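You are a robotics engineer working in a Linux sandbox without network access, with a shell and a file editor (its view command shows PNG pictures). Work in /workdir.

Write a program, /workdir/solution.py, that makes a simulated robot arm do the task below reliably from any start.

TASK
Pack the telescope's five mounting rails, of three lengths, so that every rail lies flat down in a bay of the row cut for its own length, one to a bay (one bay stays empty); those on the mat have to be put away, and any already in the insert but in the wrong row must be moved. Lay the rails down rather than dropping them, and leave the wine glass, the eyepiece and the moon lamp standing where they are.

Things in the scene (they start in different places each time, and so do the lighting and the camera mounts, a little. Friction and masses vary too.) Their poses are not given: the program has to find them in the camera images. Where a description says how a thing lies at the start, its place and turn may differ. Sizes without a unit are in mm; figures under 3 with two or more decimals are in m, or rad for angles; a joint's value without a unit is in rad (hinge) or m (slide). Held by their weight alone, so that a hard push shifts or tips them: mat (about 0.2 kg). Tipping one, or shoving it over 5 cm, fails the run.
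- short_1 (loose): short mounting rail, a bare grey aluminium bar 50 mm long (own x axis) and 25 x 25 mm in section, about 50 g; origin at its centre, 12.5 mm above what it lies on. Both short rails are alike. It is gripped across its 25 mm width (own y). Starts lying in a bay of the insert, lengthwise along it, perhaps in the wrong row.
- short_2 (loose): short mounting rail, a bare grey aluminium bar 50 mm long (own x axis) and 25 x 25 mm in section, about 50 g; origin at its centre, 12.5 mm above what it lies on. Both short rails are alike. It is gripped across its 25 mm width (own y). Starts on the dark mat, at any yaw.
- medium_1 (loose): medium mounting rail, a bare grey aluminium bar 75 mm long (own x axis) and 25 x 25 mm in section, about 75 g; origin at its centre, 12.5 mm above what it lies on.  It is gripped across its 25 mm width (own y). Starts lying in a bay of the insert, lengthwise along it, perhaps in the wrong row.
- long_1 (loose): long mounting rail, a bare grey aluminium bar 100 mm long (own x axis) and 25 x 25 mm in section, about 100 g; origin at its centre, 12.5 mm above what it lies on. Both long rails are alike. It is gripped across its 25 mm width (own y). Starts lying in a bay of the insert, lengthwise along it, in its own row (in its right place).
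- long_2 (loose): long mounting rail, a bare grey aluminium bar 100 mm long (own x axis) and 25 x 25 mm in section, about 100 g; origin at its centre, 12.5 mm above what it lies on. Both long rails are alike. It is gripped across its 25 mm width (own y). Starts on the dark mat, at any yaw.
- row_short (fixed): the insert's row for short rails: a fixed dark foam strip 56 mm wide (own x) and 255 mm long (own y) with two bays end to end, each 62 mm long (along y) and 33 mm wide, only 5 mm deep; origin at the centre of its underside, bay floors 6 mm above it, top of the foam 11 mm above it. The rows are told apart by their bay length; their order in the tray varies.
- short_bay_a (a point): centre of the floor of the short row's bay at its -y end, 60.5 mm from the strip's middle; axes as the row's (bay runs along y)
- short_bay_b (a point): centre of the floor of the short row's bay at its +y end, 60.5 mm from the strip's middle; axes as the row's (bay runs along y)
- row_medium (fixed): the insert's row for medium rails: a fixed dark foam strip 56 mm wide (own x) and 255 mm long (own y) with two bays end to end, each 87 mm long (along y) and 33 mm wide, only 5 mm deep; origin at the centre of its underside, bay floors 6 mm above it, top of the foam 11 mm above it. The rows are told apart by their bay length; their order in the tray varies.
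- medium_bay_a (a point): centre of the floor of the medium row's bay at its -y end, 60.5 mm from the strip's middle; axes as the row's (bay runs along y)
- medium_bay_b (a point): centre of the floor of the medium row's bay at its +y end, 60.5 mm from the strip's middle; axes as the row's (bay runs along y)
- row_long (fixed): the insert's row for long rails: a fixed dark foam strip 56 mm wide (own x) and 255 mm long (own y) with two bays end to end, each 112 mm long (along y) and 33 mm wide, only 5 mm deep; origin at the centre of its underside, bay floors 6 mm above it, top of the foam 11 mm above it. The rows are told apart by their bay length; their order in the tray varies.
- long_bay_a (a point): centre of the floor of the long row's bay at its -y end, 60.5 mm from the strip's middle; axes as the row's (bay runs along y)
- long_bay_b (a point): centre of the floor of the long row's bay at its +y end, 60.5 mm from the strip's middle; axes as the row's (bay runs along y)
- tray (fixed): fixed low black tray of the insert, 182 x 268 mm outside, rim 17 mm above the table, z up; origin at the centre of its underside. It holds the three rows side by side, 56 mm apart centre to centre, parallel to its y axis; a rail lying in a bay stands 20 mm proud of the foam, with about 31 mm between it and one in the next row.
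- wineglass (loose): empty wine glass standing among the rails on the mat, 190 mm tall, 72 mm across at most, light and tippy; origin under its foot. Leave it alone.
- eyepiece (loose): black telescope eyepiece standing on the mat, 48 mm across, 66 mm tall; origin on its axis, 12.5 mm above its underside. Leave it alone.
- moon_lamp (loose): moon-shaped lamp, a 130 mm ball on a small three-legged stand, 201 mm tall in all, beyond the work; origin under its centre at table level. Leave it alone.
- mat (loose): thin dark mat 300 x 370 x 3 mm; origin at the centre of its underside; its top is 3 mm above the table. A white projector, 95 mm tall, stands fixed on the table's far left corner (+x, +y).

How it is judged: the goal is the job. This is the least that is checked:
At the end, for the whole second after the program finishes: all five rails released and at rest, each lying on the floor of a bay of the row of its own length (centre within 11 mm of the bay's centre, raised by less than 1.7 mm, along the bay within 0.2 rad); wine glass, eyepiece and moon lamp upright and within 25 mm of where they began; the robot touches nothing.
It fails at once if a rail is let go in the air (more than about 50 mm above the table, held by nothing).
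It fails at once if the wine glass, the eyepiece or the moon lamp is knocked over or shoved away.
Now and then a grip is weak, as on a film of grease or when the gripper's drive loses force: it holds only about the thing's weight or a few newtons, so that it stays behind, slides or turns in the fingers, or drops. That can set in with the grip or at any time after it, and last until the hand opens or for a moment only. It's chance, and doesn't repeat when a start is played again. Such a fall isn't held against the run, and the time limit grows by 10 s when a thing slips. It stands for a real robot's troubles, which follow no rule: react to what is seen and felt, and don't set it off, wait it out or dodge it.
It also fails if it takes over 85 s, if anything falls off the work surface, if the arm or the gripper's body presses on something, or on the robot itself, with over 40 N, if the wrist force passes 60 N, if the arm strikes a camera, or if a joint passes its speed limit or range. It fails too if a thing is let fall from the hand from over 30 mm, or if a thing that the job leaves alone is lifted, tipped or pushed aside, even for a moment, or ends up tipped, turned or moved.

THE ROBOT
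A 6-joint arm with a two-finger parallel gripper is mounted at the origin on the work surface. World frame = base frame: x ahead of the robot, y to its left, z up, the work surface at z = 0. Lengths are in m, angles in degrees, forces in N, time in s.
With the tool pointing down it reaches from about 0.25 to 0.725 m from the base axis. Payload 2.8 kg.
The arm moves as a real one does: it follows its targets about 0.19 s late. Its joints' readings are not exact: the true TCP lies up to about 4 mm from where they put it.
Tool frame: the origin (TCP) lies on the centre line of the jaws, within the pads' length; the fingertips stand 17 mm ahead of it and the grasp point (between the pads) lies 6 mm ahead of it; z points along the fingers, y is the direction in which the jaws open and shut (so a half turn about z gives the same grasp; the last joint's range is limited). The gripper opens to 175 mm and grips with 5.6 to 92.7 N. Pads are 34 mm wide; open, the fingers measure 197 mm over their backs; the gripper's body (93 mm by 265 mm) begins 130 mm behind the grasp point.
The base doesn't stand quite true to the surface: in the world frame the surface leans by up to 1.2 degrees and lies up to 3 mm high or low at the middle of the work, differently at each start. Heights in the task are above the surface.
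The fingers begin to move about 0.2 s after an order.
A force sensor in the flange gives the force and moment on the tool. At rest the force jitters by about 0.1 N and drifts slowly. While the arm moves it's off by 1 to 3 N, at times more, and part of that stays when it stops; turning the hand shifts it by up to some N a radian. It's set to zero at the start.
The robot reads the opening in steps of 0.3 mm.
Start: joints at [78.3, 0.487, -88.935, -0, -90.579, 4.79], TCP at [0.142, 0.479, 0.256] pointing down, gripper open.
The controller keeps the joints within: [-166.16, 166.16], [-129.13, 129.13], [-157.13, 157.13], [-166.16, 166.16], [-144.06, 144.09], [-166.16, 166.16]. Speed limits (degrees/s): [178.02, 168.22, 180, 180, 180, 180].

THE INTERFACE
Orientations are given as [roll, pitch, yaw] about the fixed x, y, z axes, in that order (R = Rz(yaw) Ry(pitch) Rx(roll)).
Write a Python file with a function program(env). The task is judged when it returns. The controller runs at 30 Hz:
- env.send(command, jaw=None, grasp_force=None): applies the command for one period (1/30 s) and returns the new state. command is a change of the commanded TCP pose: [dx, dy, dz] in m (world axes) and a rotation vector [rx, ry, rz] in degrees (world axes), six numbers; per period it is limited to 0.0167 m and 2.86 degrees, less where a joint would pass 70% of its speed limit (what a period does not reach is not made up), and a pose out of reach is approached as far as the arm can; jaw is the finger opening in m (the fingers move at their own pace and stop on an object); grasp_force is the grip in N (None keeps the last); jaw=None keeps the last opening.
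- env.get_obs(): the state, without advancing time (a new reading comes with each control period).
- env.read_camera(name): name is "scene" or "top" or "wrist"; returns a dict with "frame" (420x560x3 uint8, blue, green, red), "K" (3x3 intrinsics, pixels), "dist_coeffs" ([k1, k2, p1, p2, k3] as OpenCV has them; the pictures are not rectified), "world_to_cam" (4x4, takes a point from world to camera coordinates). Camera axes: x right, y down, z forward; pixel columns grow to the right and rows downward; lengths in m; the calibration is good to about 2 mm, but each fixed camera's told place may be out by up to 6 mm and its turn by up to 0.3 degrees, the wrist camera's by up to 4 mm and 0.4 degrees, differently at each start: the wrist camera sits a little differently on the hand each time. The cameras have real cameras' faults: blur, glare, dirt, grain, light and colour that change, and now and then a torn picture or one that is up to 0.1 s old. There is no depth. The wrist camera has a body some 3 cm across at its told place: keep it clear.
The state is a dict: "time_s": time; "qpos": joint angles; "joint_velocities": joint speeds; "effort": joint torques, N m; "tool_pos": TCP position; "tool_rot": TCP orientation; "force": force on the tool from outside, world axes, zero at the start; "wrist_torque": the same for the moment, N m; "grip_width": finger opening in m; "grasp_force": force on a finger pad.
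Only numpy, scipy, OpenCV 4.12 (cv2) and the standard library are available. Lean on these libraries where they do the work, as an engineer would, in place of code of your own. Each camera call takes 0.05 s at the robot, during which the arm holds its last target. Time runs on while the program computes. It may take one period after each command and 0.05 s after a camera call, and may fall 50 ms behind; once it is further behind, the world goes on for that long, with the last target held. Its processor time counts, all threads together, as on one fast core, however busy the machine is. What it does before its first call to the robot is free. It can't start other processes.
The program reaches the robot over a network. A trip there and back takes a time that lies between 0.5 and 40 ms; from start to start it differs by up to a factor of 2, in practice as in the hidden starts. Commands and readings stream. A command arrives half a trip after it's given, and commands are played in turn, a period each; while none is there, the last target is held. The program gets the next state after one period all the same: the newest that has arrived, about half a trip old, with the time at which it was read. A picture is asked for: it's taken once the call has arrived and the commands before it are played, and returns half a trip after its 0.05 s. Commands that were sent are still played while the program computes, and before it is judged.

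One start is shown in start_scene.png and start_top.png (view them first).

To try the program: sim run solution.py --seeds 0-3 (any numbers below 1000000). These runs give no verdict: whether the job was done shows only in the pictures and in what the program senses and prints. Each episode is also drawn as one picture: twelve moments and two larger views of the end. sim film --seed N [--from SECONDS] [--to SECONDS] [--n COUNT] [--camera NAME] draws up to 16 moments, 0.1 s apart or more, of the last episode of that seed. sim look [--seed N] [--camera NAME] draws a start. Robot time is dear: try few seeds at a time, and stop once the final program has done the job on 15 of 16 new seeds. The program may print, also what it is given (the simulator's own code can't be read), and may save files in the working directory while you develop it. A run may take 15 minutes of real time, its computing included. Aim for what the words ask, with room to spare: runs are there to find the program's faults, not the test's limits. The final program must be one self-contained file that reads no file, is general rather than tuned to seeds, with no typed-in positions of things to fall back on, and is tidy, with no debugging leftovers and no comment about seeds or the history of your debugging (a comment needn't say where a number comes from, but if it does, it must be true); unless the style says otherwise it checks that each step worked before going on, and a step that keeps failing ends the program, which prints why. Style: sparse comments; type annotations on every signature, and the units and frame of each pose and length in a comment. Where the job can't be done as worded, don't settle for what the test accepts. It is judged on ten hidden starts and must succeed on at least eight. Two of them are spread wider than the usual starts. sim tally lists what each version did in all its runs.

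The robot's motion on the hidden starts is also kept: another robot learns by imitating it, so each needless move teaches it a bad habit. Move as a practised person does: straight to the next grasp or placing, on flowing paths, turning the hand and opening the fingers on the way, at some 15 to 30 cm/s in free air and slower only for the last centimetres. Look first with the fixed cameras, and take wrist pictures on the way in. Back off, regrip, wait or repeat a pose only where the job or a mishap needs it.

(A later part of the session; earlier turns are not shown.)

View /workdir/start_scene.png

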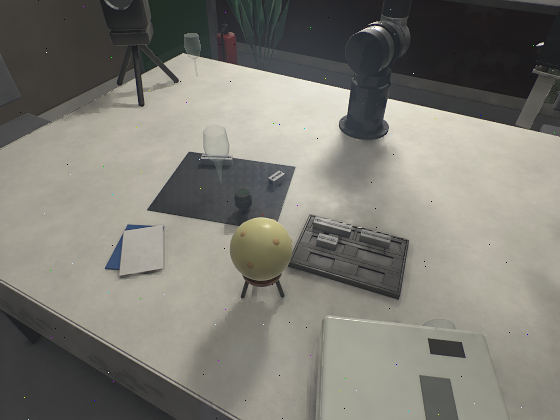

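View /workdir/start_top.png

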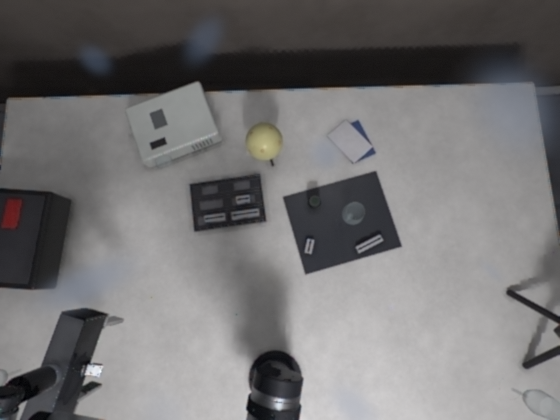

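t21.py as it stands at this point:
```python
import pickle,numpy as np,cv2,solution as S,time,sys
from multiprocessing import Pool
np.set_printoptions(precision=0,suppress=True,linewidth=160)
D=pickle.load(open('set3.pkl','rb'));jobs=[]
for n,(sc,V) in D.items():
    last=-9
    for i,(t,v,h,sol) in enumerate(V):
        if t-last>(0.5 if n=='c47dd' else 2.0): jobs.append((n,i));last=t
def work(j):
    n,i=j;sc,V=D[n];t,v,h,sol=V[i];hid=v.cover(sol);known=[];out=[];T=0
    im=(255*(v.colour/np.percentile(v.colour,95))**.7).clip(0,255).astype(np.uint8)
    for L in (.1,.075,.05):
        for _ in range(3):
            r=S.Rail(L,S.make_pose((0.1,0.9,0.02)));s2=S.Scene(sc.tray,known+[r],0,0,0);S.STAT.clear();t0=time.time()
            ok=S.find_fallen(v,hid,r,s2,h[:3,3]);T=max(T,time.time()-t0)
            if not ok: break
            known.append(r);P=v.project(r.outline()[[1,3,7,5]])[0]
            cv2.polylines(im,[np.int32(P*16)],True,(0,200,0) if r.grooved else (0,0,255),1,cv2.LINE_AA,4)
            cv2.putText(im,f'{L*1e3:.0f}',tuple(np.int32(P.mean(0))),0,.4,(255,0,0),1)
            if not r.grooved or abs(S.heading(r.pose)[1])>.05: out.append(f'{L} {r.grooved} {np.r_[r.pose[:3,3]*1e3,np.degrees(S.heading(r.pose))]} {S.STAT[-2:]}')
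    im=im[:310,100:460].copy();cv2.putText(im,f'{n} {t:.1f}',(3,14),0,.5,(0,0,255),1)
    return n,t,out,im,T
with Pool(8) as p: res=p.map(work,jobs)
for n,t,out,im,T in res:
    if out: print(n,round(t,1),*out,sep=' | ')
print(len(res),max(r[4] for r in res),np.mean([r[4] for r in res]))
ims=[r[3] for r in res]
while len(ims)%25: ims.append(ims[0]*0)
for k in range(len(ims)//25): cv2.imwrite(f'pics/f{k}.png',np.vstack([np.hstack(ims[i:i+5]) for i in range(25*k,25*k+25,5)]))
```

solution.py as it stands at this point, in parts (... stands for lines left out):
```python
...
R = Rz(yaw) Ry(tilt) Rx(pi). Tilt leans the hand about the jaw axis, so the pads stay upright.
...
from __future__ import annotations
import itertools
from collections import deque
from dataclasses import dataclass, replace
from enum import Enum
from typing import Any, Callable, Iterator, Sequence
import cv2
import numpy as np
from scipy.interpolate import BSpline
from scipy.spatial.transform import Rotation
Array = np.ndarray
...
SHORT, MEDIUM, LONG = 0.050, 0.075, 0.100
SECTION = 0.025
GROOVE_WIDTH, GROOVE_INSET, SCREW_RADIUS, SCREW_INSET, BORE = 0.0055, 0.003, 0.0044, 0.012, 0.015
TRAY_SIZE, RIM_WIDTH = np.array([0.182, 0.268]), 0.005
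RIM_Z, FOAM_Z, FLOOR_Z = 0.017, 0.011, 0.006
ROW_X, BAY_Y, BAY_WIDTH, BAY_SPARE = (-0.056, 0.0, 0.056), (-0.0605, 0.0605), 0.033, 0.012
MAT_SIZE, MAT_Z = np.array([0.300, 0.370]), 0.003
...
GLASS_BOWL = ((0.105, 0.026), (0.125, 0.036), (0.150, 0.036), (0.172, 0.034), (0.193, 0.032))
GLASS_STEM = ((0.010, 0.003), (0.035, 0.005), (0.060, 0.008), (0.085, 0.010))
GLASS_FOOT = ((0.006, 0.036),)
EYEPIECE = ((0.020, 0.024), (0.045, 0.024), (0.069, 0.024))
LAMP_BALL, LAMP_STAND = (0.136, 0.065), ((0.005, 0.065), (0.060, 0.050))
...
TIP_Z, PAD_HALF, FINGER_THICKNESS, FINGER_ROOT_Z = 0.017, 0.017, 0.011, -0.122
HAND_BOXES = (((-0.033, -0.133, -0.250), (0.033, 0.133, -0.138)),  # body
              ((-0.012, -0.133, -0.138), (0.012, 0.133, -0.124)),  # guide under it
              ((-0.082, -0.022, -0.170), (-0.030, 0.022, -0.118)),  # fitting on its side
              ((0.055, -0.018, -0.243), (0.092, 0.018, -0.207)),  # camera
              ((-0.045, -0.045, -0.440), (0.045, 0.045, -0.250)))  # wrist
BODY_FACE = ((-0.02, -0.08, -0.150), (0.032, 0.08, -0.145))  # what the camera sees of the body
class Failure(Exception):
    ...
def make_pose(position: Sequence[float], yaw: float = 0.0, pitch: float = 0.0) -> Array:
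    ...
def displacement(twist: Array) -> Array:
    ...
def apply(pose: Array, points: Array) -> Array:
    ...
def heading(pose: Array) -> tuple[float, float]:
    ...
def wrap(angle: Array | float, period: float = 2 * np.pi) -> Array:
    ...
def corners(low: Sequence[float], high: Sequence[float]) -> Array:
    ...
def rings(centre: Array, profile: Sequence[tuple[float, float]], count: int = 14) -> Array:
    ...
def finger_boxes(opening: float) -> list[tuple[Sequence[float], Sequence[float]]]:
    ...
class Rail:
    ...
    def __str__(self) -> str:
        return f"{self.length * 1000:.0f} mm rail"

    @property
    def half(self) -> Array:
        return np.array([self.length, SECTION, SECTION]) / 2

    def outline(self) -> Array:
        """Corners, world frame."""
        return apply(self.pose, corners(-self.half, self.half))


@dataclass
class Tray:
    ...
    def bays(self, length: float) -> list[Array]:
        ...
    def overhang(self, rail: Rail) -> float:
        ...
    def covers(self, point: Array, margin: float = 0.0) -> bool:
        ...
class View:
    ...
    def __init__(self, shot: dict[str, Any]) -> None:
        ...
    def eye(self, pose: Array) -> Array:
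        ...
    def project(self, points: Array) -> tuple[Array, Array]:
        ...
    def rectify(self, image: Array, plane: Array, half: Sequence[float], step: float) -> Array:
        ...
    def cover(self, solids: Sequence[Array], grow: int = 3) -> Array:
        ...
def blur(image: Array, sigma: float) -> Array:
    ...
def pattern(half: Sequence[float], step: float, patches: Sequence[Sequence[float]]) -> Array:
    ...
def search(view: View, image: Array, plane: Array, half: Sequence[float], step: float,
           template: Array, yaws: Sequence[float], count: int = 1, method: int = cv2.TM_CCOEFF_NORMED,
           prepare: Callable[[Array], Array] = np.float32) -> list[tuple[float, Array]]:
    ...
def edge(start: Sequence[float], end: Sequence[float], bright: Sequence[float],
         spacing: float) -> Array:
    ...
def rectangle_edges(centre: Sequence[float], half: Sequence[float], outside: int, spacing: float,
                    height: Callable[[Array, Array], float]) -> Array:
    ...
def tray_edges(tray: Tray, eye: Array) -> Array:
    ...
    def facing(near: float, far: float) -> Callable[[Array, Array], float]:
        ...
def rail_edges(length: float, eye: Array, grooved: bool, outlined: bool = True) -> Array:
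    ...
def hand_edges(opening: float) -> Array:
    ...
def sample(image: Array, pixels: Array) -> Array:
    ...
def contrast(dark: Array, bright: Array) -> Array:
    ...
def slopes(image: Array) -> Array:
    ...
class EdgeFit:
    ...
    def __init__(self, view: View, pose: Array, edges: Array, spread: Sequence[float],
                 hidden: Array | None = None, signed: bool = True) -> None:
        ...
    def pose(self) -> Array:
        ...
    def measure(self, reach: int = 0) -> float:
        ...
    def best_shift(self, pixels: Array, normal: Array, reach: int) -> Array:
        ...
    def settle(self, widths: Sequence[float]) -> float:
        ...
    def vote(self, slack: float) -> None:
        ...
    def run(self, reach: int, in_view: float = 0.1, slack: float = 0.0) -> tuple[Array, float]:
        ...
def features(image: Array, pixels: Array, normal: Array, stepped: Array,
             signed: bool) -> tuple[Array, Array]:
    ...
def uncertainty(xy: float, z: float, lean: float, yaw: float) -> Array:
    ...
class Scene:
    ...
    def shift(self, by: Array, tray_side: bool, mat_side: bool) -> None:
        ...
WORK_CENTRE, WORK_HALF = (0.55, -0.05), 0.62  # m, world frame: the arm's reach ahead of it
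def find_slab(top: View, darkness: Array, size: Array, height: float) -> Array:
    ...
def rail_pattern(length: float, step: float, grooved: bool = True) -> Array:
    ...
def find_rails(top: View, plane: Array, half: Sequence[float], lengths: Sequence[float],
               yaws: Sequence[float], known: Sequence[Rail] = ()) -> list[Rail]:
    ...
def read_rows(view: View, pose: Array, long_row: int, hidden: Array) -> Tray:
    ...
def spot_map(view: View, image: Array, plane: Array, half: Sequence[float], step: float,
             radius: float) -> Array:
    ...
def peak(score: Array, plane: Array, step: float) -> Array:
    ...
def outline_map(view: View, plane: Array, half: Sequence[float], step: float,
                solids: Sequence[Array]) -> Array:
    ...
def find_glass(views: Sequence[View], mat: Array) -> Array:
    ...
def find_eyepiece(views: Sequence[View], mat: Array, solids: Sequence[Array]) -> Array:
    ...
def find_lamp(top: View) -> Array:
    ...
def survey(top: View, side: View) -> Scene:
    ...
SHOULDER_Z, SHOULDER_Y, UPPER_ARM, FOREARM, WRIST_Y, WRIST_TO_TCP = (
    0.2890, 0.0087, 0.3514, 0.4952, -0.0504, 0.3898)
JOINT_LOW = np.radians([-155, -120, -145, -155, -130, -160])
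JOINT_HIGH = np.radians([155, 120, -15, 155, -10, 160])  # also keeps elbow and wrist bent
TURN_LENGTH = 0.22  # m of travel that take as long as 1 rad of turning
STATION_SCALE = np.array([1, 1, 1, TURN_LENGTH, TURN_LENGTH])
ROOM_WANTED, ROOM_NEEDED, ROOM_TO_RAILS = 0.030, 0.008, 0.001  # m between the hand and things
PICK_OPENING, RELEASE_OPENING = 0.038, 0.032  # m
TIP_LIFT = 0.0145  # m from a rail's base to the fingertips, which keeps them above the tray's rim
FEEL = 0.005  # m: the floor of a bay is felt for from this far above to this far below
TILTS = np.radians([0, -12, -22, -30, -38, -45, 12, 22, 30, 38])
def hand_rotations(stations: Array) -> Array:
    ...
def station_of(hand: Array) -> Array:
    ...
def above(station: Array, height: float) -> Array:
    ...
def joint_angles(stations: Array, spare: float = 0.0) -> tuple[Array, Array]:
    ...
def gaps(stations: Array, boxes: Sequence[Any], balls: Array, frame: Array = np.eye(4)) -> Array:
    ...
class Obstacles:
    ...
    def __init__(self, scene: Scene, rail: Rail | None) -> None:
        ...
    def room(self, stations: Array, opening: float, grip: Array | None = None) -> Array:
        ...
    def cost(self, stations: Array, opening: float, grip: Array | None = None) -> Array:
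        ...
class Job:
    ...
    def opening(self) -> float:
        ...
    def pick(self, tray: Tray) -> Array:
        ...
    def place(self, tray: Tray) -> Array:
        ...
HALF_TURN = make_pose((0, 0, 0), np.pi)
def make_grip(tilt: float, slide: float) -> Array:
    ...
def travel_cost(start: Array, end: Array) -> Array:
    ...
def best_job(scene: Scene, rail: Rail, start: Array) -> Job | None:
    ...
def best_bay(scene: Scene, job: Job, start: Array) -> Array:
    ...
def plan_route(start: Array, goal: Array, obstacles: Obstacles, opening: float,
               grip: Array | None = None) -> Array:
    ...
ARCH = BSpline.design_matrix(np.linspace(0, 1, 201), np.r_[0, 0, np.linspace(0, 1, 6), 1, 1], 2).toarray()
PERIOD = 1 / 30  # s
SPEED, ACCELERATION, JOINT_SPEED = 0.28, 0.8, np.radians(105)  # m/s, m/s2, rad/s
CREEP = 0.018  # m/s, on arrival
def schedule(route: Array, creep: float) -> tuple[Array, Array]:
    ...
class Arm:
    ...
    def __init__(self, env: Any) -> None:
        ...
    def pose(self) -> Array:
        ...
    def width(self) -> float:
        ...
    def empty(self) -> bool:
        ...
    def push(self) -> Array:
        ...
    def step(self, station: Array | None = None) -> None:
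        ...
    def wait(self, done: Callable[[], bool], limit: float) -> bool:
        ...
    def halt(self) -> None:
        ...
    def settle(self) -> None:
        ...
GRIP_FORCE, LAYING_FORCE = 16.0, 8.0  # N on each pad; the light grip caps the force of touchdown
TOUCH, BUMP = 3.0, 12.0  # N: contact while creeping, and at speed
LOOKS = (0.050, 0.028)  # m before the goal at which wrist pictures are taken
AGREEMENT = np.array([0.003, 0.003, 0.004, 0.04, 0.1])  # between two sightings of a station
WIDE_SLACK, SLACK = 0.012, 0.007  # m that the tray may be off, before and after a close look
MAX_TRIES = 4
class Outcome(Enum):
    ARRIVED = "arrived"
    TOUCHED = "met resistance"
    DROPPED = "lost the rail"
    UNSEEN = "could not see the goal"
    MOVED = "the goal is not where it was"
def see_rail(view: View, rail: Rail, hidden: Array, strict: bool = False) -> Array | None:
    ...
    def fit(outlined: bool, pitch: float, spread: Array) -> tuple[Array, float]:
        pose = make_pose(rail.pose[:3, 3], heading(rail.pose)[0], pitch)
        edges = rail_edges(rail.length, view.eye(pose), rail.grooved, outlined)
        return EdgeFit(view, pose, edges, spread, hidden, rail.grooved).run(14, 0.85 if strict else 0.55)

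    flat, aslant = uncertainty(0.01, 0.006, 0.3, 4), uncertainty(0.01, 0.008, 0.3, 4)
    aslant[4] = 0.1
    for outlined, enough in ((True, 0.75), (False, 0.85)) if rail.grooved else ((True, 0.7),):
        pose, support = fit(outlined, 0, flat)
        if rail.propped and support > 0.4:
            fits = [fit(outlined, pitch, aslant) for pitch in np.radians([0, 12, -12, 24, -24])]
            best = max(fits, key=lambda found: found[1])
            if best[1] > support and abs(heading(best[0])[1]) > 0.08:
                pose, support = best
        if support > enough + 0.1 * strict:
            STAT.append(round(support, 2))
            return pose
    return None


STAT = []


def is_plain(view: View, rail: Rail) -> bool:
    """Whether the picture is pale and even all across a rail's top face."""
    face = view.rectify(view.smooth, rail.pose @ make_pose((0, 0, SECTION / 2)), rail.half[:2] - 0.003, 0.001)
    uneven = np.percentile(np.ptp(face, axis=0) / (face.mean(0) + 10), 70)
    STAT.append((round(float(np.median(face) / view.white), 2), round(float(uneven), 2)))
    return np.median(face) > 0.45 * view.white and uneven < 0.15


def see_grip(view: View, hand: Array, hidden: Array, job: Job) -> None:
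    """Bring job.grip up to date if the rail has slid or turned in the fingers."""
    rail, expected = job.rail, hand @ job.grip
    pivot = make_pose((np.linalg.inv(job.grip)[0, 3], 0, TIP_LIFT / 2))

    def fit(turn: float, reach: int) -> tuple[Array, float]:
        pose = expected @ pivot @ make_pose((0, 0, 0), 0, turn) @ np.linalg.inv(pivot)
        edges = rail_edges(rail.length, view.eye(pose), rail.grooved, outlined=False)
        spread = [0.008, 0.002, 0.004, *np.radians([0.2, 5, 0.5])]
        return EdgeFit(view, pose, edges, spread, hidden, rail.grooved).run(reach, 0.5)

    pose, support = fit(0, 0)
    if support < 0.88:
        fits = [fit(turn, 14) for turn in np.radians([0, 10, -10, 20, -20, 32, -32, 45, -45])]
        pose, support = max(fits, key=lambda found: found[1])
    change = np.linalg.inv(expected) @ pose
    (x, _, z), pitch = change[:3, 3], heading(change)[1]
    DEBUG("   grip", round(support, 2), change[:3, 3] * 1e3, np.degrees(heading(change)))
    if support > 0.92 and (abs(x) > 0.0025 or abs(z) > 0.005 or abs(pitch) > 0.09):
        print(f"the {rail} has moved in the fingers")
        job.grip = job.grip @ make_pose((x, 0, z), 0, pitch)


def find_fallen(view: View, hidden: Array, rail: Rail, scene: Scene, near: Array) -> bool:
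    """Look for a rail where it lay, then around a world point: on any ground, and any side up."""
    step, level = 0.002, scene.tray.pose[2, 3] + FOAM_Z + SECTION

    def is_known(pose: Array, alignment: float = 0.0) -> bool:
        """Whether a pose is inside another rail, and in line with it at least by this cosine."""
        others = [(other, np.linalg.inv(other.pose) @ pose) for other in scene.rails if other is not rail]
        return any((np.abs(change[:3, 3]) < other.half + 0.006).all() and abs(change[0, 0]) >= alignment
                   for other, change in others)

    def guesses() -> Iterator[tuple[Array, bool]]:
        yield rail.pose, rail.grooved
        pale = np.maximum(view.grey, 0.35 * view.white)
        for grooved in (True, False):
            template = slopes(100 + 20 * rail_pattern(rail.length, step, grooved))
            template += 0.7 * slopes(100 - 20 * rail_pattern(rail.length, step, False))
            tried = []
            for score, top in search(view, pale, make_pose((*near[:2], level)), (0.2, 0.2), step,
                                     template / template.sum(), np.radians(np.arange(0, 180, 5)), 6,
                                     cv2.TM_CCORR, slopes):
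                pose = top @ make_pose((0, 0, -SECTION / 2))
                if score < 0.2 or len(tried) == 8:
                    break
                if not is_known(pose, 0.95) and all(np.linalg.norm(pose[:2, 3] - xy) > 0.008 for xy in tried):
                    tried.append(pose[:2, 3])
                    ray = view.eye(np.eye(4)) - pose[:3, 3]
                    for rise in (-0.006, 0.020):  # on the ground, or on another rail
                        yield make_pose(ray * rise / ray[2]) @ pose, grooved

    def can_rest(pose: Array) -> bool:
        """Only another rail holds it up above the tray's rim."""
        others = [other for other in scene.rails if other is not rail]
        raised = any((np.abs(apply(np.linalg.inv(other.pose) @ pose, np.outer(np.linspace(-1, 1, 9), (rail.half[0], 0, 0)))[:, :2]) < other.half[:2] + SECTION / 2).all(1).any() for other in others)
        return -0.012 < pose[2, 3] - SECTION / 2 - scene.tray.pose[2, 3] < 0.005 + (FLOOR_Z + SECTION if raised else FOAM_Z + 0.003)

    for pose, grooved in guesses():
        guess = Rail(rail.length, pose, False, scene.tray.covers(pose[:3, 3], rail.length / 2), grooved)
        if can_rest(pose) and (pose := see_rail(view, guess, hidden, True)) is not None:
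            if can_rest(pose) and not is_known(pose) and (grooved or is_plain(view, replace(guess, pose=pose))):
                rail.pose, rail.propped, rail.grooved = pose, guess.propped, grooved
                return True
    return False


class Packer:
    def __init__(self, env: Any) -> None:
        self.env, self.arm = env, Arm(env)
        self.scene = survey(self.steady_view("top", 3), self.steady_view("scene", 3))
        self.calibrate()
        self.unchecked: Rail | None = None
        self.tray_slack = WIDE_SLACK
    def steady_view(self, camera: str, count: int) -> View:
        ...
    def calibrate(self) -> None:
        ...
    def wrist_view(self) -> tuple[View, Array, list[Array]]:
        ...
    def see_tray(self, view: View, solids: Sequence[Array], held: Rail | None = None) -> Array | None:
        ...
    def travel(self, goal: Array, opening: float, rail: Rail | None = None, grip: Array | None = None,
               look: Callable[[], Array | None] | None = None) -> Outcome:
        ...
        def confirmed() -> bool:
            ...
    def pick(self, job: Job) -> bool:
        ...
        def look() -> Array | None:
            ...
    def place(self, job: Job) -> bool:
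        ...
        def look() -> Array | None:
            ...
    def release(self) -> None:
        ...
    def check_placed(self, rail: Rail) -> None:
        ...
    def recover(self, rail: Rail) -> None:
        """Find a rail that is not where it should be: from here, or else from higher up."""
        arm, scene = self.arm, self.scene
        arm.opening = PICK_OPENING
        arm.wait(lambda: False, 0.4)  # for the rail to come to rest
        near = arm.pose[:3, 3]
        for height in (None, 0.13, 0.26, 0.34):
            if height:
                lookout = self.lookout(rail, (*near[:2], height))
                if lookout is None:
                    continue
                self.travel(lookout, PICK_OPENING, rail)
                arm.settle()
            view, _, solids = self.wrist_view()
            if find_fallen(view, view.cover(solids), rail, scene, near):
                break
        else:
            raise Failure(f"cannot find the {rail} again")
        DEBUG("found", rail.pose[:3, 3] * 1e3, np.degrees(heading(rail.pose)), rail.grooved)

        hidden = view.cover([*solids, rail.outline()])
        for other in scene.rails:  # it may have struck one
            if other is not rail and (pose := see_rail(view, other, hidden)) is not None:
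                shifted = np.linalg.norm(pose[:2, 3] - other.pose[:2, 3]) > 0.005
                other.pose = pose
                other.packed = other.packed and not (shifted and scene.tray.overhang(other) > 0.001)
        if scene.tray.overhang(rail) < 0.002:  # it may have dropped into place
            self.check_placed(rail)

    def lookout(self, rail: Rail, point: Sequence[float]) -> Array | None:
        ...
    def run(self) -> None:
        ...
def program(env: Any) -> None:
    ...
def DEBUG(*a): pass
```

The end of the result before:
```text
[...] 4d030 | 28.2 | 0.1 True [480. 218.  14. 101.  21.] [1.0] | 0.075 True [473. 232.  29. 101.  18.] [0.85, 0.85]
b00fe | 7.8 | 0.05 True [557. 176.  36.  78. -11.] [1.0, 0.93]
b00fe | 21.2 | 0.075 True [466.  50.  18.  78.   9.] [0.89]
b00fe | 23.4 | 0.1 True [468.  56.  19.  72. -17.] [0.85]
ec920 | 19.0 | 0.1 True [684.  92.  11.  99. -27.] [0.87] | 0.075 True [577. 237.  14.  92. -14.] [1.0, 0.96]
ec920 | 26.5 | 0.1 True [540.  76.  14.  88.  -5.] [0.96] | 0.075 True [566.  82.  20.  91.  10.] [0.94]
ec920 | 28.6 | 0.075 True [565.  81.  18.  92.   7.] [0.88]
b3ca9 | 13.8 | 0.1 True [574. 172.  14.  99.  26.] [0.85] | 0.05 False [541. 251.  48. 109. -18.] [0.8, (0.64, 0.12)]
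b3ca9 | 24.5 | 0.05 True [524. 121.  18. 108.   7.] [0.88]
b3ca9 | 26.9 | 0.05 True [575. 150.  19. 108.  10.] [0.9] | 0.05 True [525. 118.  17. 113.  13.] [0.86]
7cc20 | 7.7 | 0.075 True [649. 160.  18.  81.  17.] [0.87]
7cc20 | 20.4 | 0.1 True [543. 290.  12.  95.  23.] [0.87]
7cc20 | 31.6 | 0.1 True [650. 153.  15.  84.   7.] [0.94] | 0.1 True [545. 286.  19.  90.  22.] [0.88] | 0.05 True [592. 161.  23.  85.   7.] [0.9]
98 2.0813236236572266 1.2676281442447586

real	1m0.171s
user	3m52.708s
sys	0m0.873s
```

```bash
cd /workdir && python3 - <<'E'
s=open('solution.py').read()
def rep(a,b,n=1):
    global s
    assert s.count(a)==n,(a,s.count(a))
    s=s.replace(a,b)
a=s.index('STAT = []');b=s.index('def see_grip(')
s=s[:a]+s[b:]
rep("            STAT.append(round(support, 2))\n","")
a=s.index('def find_fallen(');b=s.index('class Packer:')
s=s[:a]+'''def is_plain(view: View, rail: Rail) -> bool:
    """Whether the picture is pale and even all across a rail's top face."""
    face = view.rectify(view.smooth, rail.top, rail.half[:2] - 0.003, 0.001)
    uneven = np.percentile(np.ptp(face, axis=0) / (face.mean(0) + 10), 70)
    return np.median(face) > 0.45 * view.white and uneven < 0.15


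def is_lookalike(view: View, rail: Rail, others: Sequence[Rail], tray: Tray) -> bool:
    """Whether a rail is seen against, and in line with, another one or (if plain) a bay's floor."""
    things = [(other.top, other.half[:2]) for other in others]
    if not rail.grooved:
        things += [(tray.pose @ bay @ make_pose((0, 0, -SECTION / 2)), (length / 2, SECTION / 2))
                   for length in tray.rows for bay in tray.bays(length)[::2]]
    for plane, half in things:
        eye, top = view.eye(plane), np.linalg.inv(plane) @ rail.top
        spot = eye + (top[:3, 3] - eye) * eye[2] / (eye[2] - top[2, 3])
        if (np.abs(spot[:2]) < half).all() and abs(top[1, 0]) < 0.17:
            return True
    return False


def can_rest(rail: Rail, others: Sequence[Rail], tray: Tray) -> bool:
    """Whether a rail is outside the others, and no higher than they or the tray can hold it."""
    axis = apply(rail.pose, np.outer(np.linspace(-1, 1, 9), (rail.length / 2, 0, 0)))
    highest = RIM_Z + 0.002
    for other in others:
        outside = np.abs(apply(np.linalg.inv(other.pose), axis)) - other.half
        if outside.max(1).min() < 0:
            return False
        if outside[:, :2].max(1).min() < SECTION / 2:
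            highest = FLOOR_Z + SECTION + 0.005
    return -0.012 < rail.pose[2, 3] - SECTION / 2 - tray.pose[2, 3] < highest


def find_fallen(view: View, hidden: Array, rail: Rail, scene: Scene, near: Array) -> bool:
    """Look for a rail where it lay, then around a world point: on any ground, and any side up."""
    tray, others, step = scene.tray, [other for other in scene.rails if other is not rail], 0.002
    plane = make_pose((*near[:2], tray.pose[2, 3] + FOAM_Z + SECTION))

    def guesses() -> Iterator[Rail]:
        yield replace(rail)
        pale = np.maximum(view.grey, 0.35 * view.white)
        for grooved in (True, False):
            template = (slopes(100 + 20 * rail_pattern(rail.length, step, grooved))
                        + 0.7 * slopes(100 - 20 * rail_pattern(rail.length, step, False)))
            tried = []
            for score, top in search(view, pale, plane, (0.2, 0.2), step, template / template.sum(),
                                     np.radians(np.arange(0, 180, 5)), 6, cv2.TM_CCORR, slopes):
                match = Rail(rail.length, top @ make_pose((0, 0, -SECTION / 2)), grooved=grooved)
                if score < 0.2 or len(tried) == 8:
                    break
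                if (any(np.linalg.norm(top[:2, 3] - xy) < 0.008 for xy in tried)
                        or is_lookalike(view, match, others, tray)):
                    continue
                tried.append(top[:2, 3])
                ray = view.eye(np.eye(4)) - top[:3, 3]
                for rise in (-0.006, 0.020):  # on the ground, or on another rail
                    yield replace(match, pose=make_pose(ray * rise / ray[2]) @ match.pose)

    for guess in guesses():
        guess.propped = tray.covers(guess.pose[:3, 3], rail.length / 2)
        guess.pose = see_rail(view, guess, hidden, strict=True)
        if (guess.pose is not None and can_rest(guess, others, tray)
                and not is_lookalike(view, guess, others, tray) and (guess.grooved or is_plain(view, guess))):
            rail.pose, rail.propped, rail.grooved = guess.pose, guess.propped, guess.grooved
            return True
    return False


'''+s[b:]
rep('''    def outline(self) -> Array:''','''    @property
    def top(self) -> Array:
        """The middle of its top face, world pose."""
        return self.pose @ make_pose((0, 0, SECTION / 2))

    def outline(self) -> Array:''')
rep('''            if other is not rail and (pose := see_rail(view, other, hidden)) is not None:
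                shifted = np.linalg.norm(pose[:2, 3] - other.pose[:2, 3]) > 0.005
                other.pose = pose
                other.packed = other.packed and not (shifted and scene.tray.overhang(other) > 0.001)
''','''            pose = None if other is rail else see_rail(view, other, hidden, strict=True)
            if pose is not None and np.linalg.norm(pose[:2, 3] - other.pose[:2, 3]) > 0.006:
                other.pose = pose
                other.packed = other.packed and scene.tray.overhang(other) < 0.001
''')
open('solution.py','w').write(s)
t=open('t21.py').read()
t=t.replace("S.STAT.clear();","").replace(" {S.STAT[-2:]}","")
# known rails first: flat, well supported, any length
t=t.replace("    for L in (.1,.075,.05):\n","""    for L in (.1,.075,.05):
        for bay in [b for l in sc.tray.rows for b in sc.tray.bays(l)[::2]]:
          for dy in (0,-.012,.012,-.024,.024):
            g=S.Rail(L,sc.tray.pose@bay@S.make_pose((dy,0,0)));p=S.see_rail(v,g,hid)
            if p is not None and S.can_rest(S.Rail(L,p),known,sc.tray) and S.see_rail(v,S.Rail(L,p),hid*0,True) is not None:
                known.append(S.Rail(L,p));cv2.polylines(im,[np.int32(v.project(known[-1].outline()[[1,3,7,5]])[0]*16)],True,(255,128,0),1,cv2.LINE_AA,4);break
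    for L in (.1,.075,.05):
""")
open('t21.py','w').write(t)
E
export OMP_NUM_THREADS=1 OPENBLAS_NUM_THREADS=1; python3 - <<'E'
import pickle,numpy as np
E
time python3 t21.py
```

```text
e5c0a | 25.0 | 0.05 False [ 493.   13.   32. -179.   -0.]
e5c0a | 28.6 | 0.05 True [535.  29.  16.  98. -20.]
7081d | 8.4 | 0.05 True [465. 215.  17.  13.  -9.] | 0.05 True [532. 204.  18. 101.  23.]
7081d | 42.8 | 0.075 True [503. 332.  15.  94.   8.]
c47dd | 9.1 | 0.075 True [487.  62.  22.  84. -13.]
c47dd | 17.2 | 0.05 False [372. 172.   8.  69.  -0.]
c47dd | 23.9 | 0.05 False [370. 171.   6.  70.   0.]
c47dd | 25.9 | 0.05 False [371. 171.   6.  69.   0.]
c47dd | 30.6 | 0.05 False [373. 173.  10.  70.  -0.]
c47dd | 33.4 | 0.075 True [586. 190.  19.  74.  12.]
174d1 | 7.9 | 0.075 True [620.  62.  21.  70.  17.]
174d1 | 11.4 | 0.1 True [520. 237.  18.  78.  25.] | 0.075 True [538. 157.  20.  73.  11.]
174d1 | 30.4 | 0.1 True [640. 128.  25.  72.  12.]
174d1 | 33.8 | 0.075 True [621.  75.  22.  74. -19.]
174d1 | 36.2 | 0.075 True [630. 106.   9.  73.  15.]
ec920 | 19.0 | 0.075 True [577. 237.  14.  92. -14.]
b3ca9 | 24.5 | 0.05 True [524. 120.  18. 108.   7.]
b3ca9 | 26.9 | 0.05 True [575. 150.  19. 108.  10.]
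7cc20 | 33.7 | 0.075 True [650. 167.  22.  88.  -8.]
98 2.2391717433929443 1.4310192599588512

real	1m3.091s
user	3m55.704s
sys	0m1.182s
```

View /workdir/pics/f0.png

View /workdir/pics/f1.png

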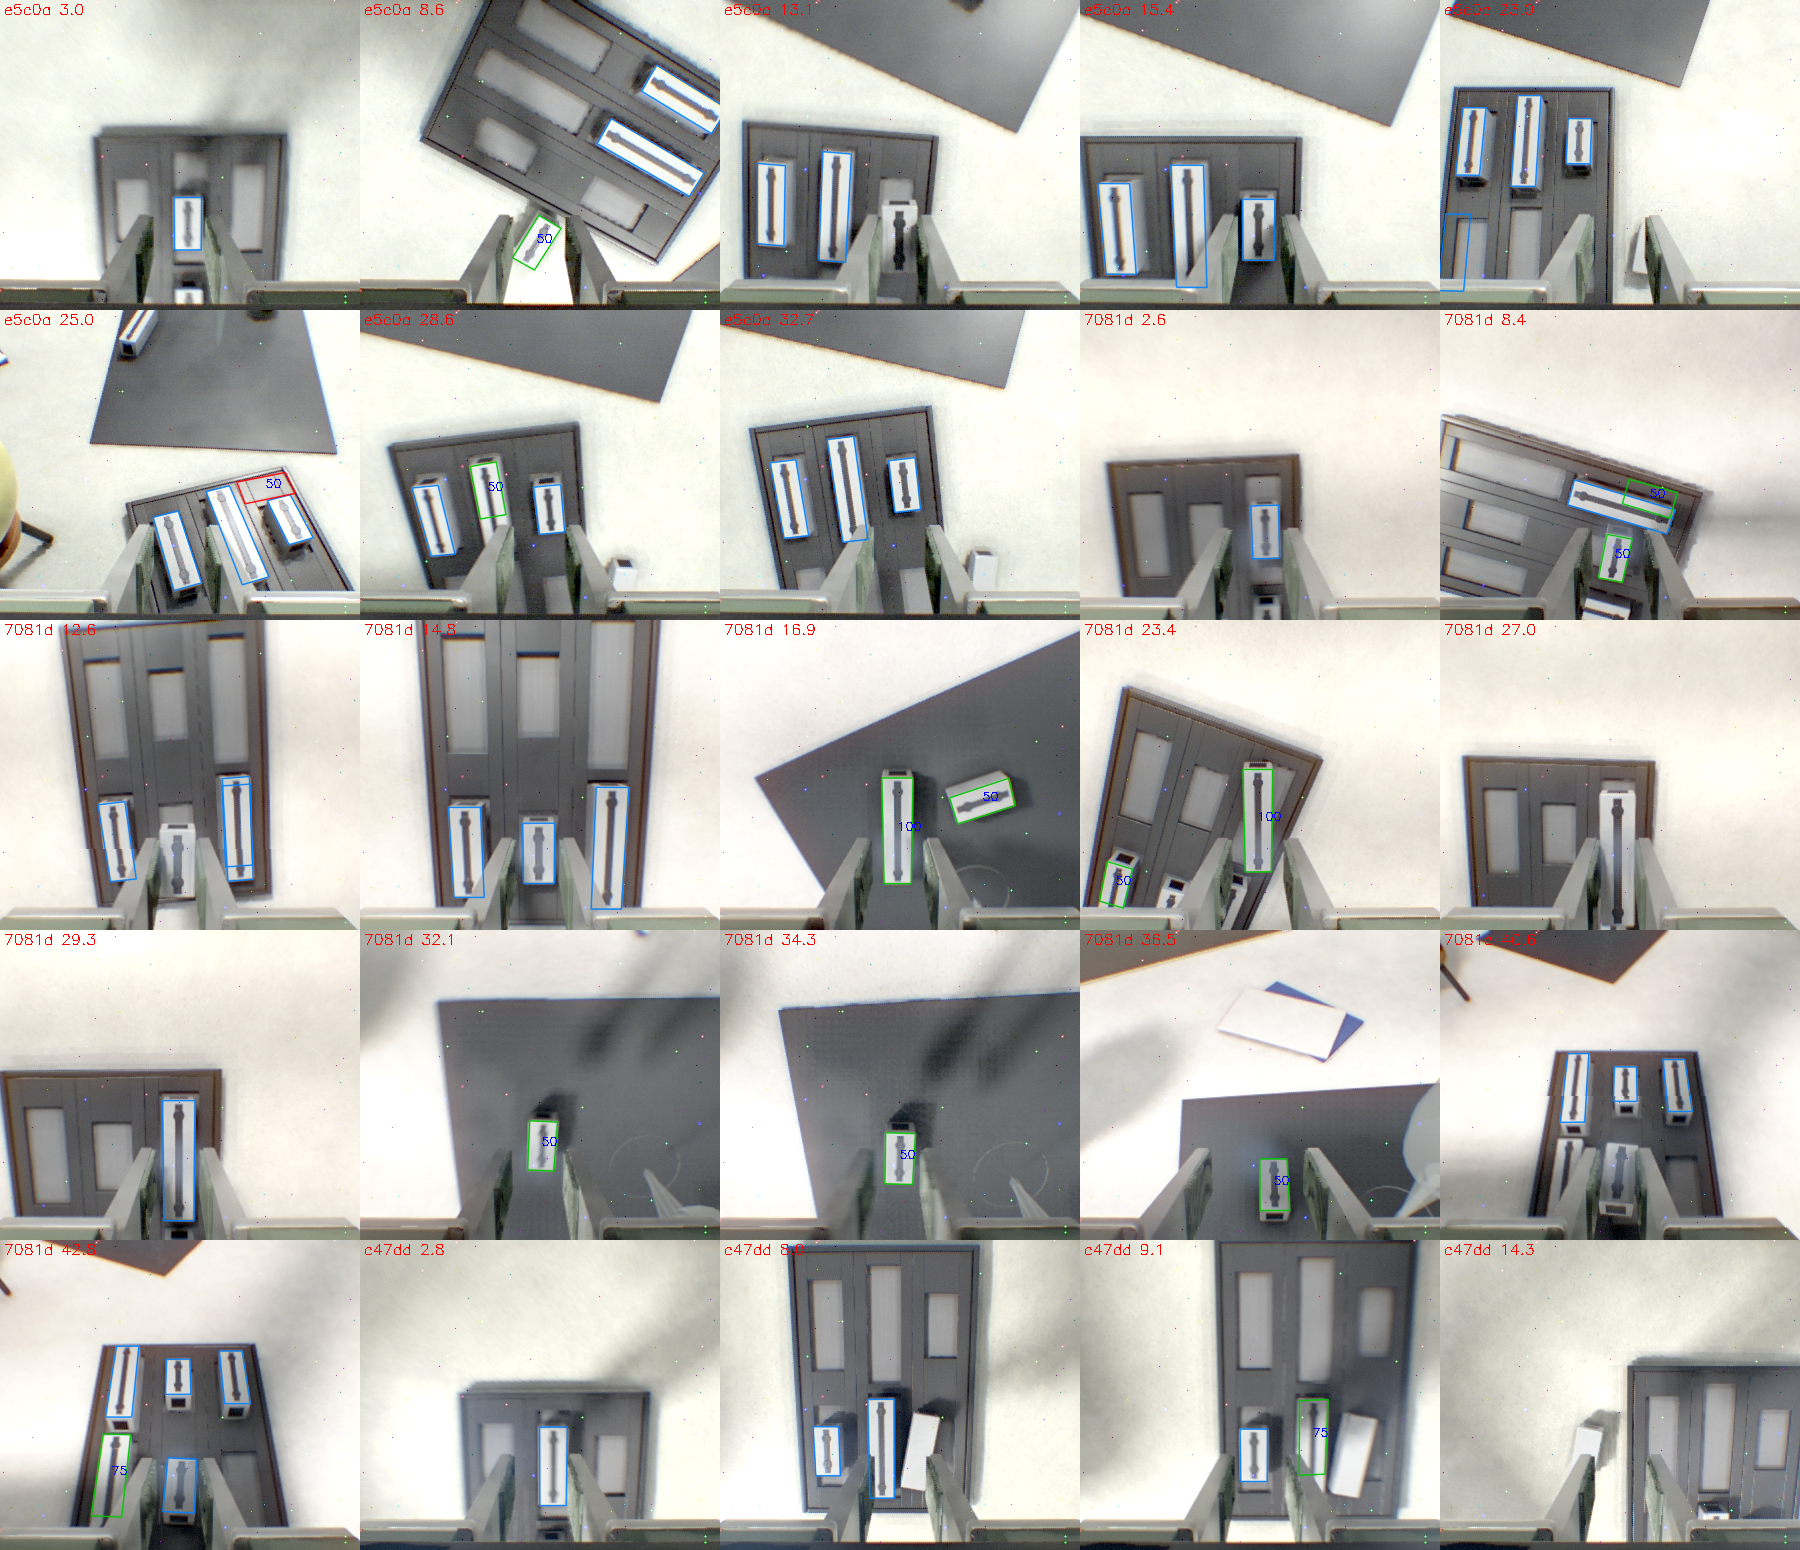

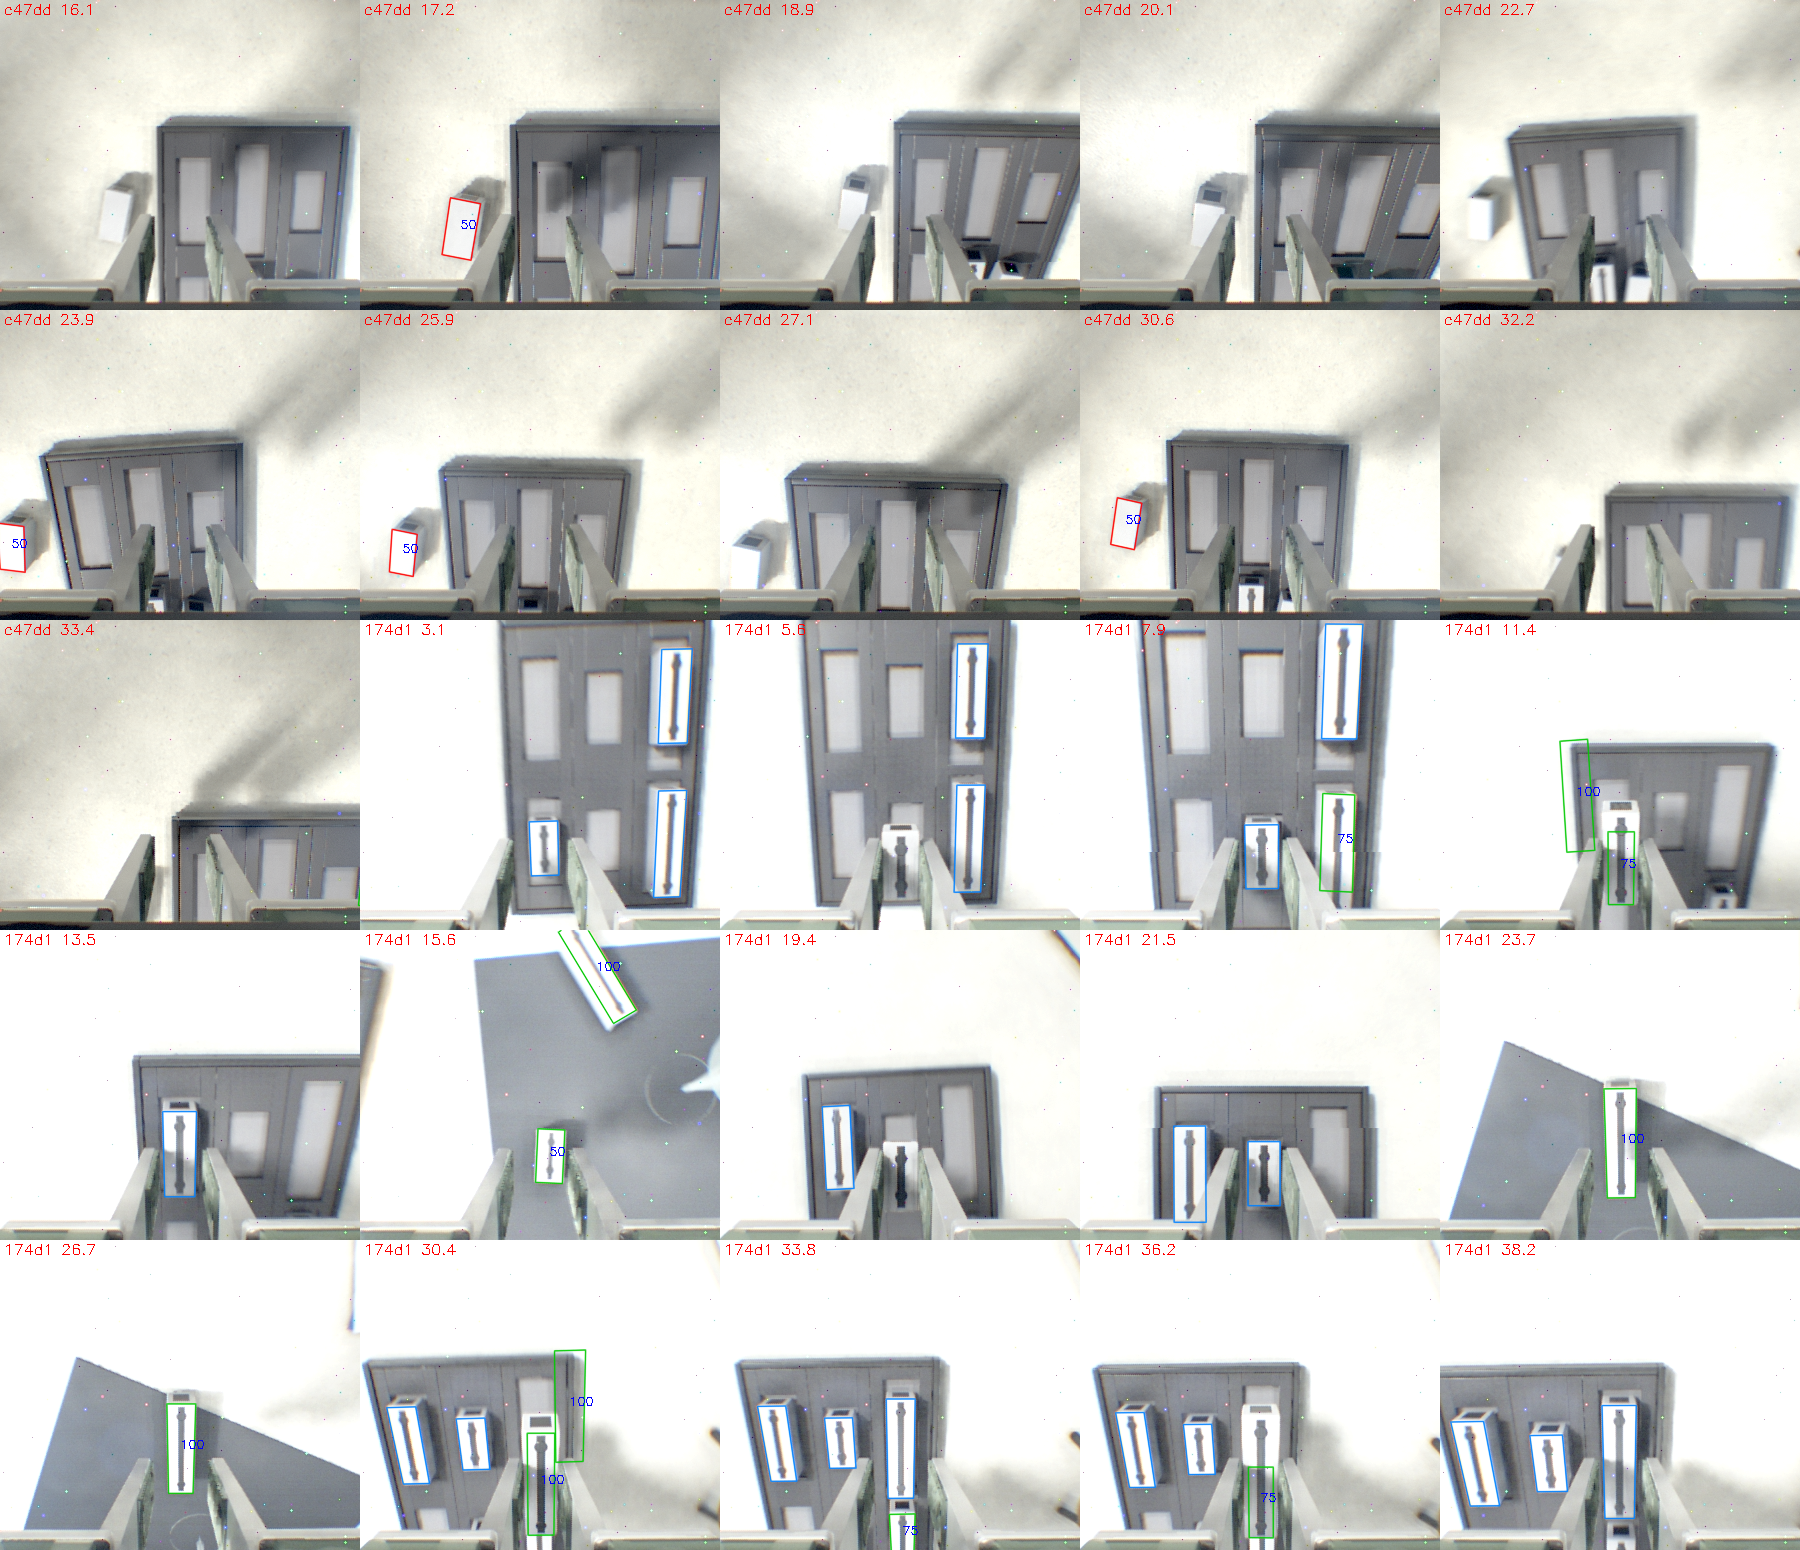

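```bash
cd /workdir && python3 - <<'E'
s=open('solution.py').read()
def rep(a,b,n=1):
    global s
    assert s.count(a)==n,(a,s.count(a))
    s=s.replace(a,b)
a=s.index('def is_plain(');b=s.index('def is_lookalike(')
s=s[:a]+'''def is_metal(view: View, rail: Rail) -> bool:
    """Whether the picture is pale and even across a rail's top face, but for its groove."""
    face = view.rectify(view.smooth, rail.top, rail.half[:2] - 0.003, 0.001)
    if rail.grooved:
        face = np.vstack([face[:4], face[-4:]])
    uneven = np.median(np.ptp(face, axis=0) / (face.mean(0) + 10))
    return uneven < 0.2 and np.median(face) > (0.25 if rail.grooved else 0.45) * view.white


'''+s[b:]
rep('''        if (guess.pose is not None and can_rest(guess, others, tray)
                and not is_lookalike(view, guess, others, tray) and (guess.grooved or is_plain(view, guess))):''','''        if (guess.pose is not None and is_metal(view, guess) and can_rest(guess, others, tray)
                and not is_lookalike(view, guess, others, tray)):''')
open('solution.py','w').write(s)
E
export OMP_NUM_THREADS=1 OPENBLAS_NUM_THREADS=1; python3 t21.py
(cat solution.py tail.py mis.py; echo "PLAN=['roll2','roll']") > dbg.py; sim run dbg.py --seeds 203 2>&1 | grep -v 'rail None' | cut -c1-170
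```

```text
e5c0a | 25.0 | 0.05 False [ 493.   13.   32. -179.   -0.]
e5c0a | 28.6 | 0.05 True [535.  29.  16.  98. -20.]
7081d | 8.4 | 0.05 True [465. 215.  17.  13.  -9.]
7081d | 42.8 | 0.075 True [503. 332.  15.  94.   8.]
c47dd | 9.1 | 0.075 True [488.  62.  11.  83. -15.] | 0.075 False [521.  38.  25.  71.   0.]
c47dd | 17.2 | 0.05 False [372. 172.   8.  69.  -0.]
c47dd | 23.9 | 0.05 False [370. 171.   6.  70.   0.]
c47dd | 25.9 | 0.05 False [371. 171.   6.  69.   0.]
c47dd | 30.6 | 0.05 False [373. 173.  10.  70.  -0.]
174d1 | 7.9 | 0.075 True [620.  62.  21.  70.  17.]
174d1 | 11.4 | 0.075 True [538. 157.  20.  73.  11.]
174d1 | 30.4 | 0.1 True [640. 128.  25.  72.  12.]
174d1 | 33.8 | 0.075 True [621.  75.  22.  74. -19.]
174d1 | 36.2 | 0.075 True [630. 106.   9.  73.  15.]
ec920 | 19.0 | 0.075 True [577. 237.  14.  92. -14.]
b3ca9 | 24.5 | 0.05 True [524. 120.  18. 108.   7.]
b3ca9 | 26.9 | 0.05 True [575. 150.  19. 108.  10.]
7cc20 | 33.7 | 0.075 True [650. 167.  22.  88.  -8.]
98 2.0152835845947266 1.3836438704510123
seed 203: ran (36.35 s, 3.82 s of it while the program computed)
  peaks (forces smoothed over 0.04 s; joint_speed as a share of its limit): {'wrist_N': 15.34, 'joint_speed': 0.24}
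  printed:
    log 6a13f
    0.0 rows [0.69, 0.88] [0. 1.]
    0.0 job 75 mm rail [502.7 174.6  37.5  81.    0. ] [449.3 179.5  37.5  81.    0. ]
    2.9    rail [504.  169.   21.7  80.7  -0. ] 1.0
    3.1    rail [504.5 167.8  17.5  80.9  -0. ] 1.0
    3.1    rail [504.  168.2  20.3  80.7  -0. ] 1.0
    4.2 MISLAY roll2 [502.2  42.   57.3  81.    0. ]
    8.1    rail [426.8  47.1  11.   76.6 -19.2] 0.83
    8.1    rail [431.1  50.9  27.1  76.  -22.3] 0.85
    8.1    rail [433.1  58.   30.   84.7  15.8] 0.44
    11.0    rail [521.8  41.6  26.3  89.1   0. ] 0.74
    11.0 found [521.8  41.6  26.3] [89.1  0. ] False
    11.0    rail [484.   45.9  23.   81.   -0. ] 1.0
    11.0    rail [430.2  52.9  21.1  81.   -0. ] 1.0
    11.0 job 50 mm rail [429.9  51.9  39.3  81.    0. ] [561.2 155.6  39.3  81.    0. ]
    12.5    rail [427.6  55.7  18.6  81.   -0. ] 1.0
    12.8    rail [430.4  52.5  21.4  80.7  -0. ] 1.0
    12.8    rail [430.3  52.5  21.6  80.7  -0. ] 1.0
    13.9 MISLAY roll [407.  169.4  43.3  81.    0. ]
    17.8    rail [550.5 159.9  24.4  80.9   0. ] 0.41
    17.8    rail [540.7 167.4  49.4  79.8   5.5] 0.32
    20.6    rail [549.9 157.5  26.8  80.    0. ] 0.41
    20.6    rail [539.9 162.9  52.5  78.5   0. ] 0.47
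    20.6    rail [489.2 142.8  45.3  76.2  17.9] 0.41
    20.6    rail [381.2 172.7  10.6  91.4  -0. ] 0.93
    20.6 found [381.2 172.7  10.6] [91.4 -0. ] False
    20.6 job 50 mm rail [381.2 172.7  29.6  91.4  -0. ] [561.2 155.6  39.3  81.    0. ]
    22.3    rail [380.9 172.2   8.   91.7  -0. ] 0.75
    22.5    rail [381.4 170.9   4.3  90.2   0. ] 0.73
    25.1    grip 0.78 [-1.  -4.4  2.9] [ 0.1 -1.3]
    25.1    tray [497.  103.3   1.6  -9.2   0. ] 0.53 z 107
    25.4    grip 0.72 [-1.8 -4.2  1.5] [ 0.1 10.9]
    25.4    tray [497.  102.9   1.3  -8.7  -0. ] 0.35 z 86
    26.8 touch Outcome.TOUCHED -3.1 [0.1 0.1]
    27.1 job 100 mm rail [ 583.9 -222.5   39.5   75.1   12. ] [506.1 162.7  42.   81.3  12. ]
    27.6    tray [494.8 103.1   0.8  -9.   -0. ] 0.64 z 60
    27.6    rail [561.6 156.8  26.   80.7   0.1] 0.98
    27.6 check -2.4 [57.5 63.5 25.2]
    29.3    rail [ 583.9 -223.2   14.2   75.    -0. ] 0.96
    29.6    rail [ 584.1 -222.3   16.9   75.     0. ] 0.92
    32.8    grip 0.98 [-0.1 -0.   0.5] [0.  0.3]
    32.8    tray [494.3 101.7   0.5  -9.1  -0. ] 0.53 z 115
    33.1    grip 0.98 [-0.2 -0.   0.3] [0.  0.4]
    33.1    tray [494.6 103.6  -0.2  -8.9   0. ] 0.41 z 87
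    34.1 touch Outcome.TOUCHED 2.1 [ 0.3 -0.2]
    stopped: no safe grip and free bay for the 75 mm rail
seed 203 drawn, picture: /workdir/pics/film_35_203.png
1 run
```

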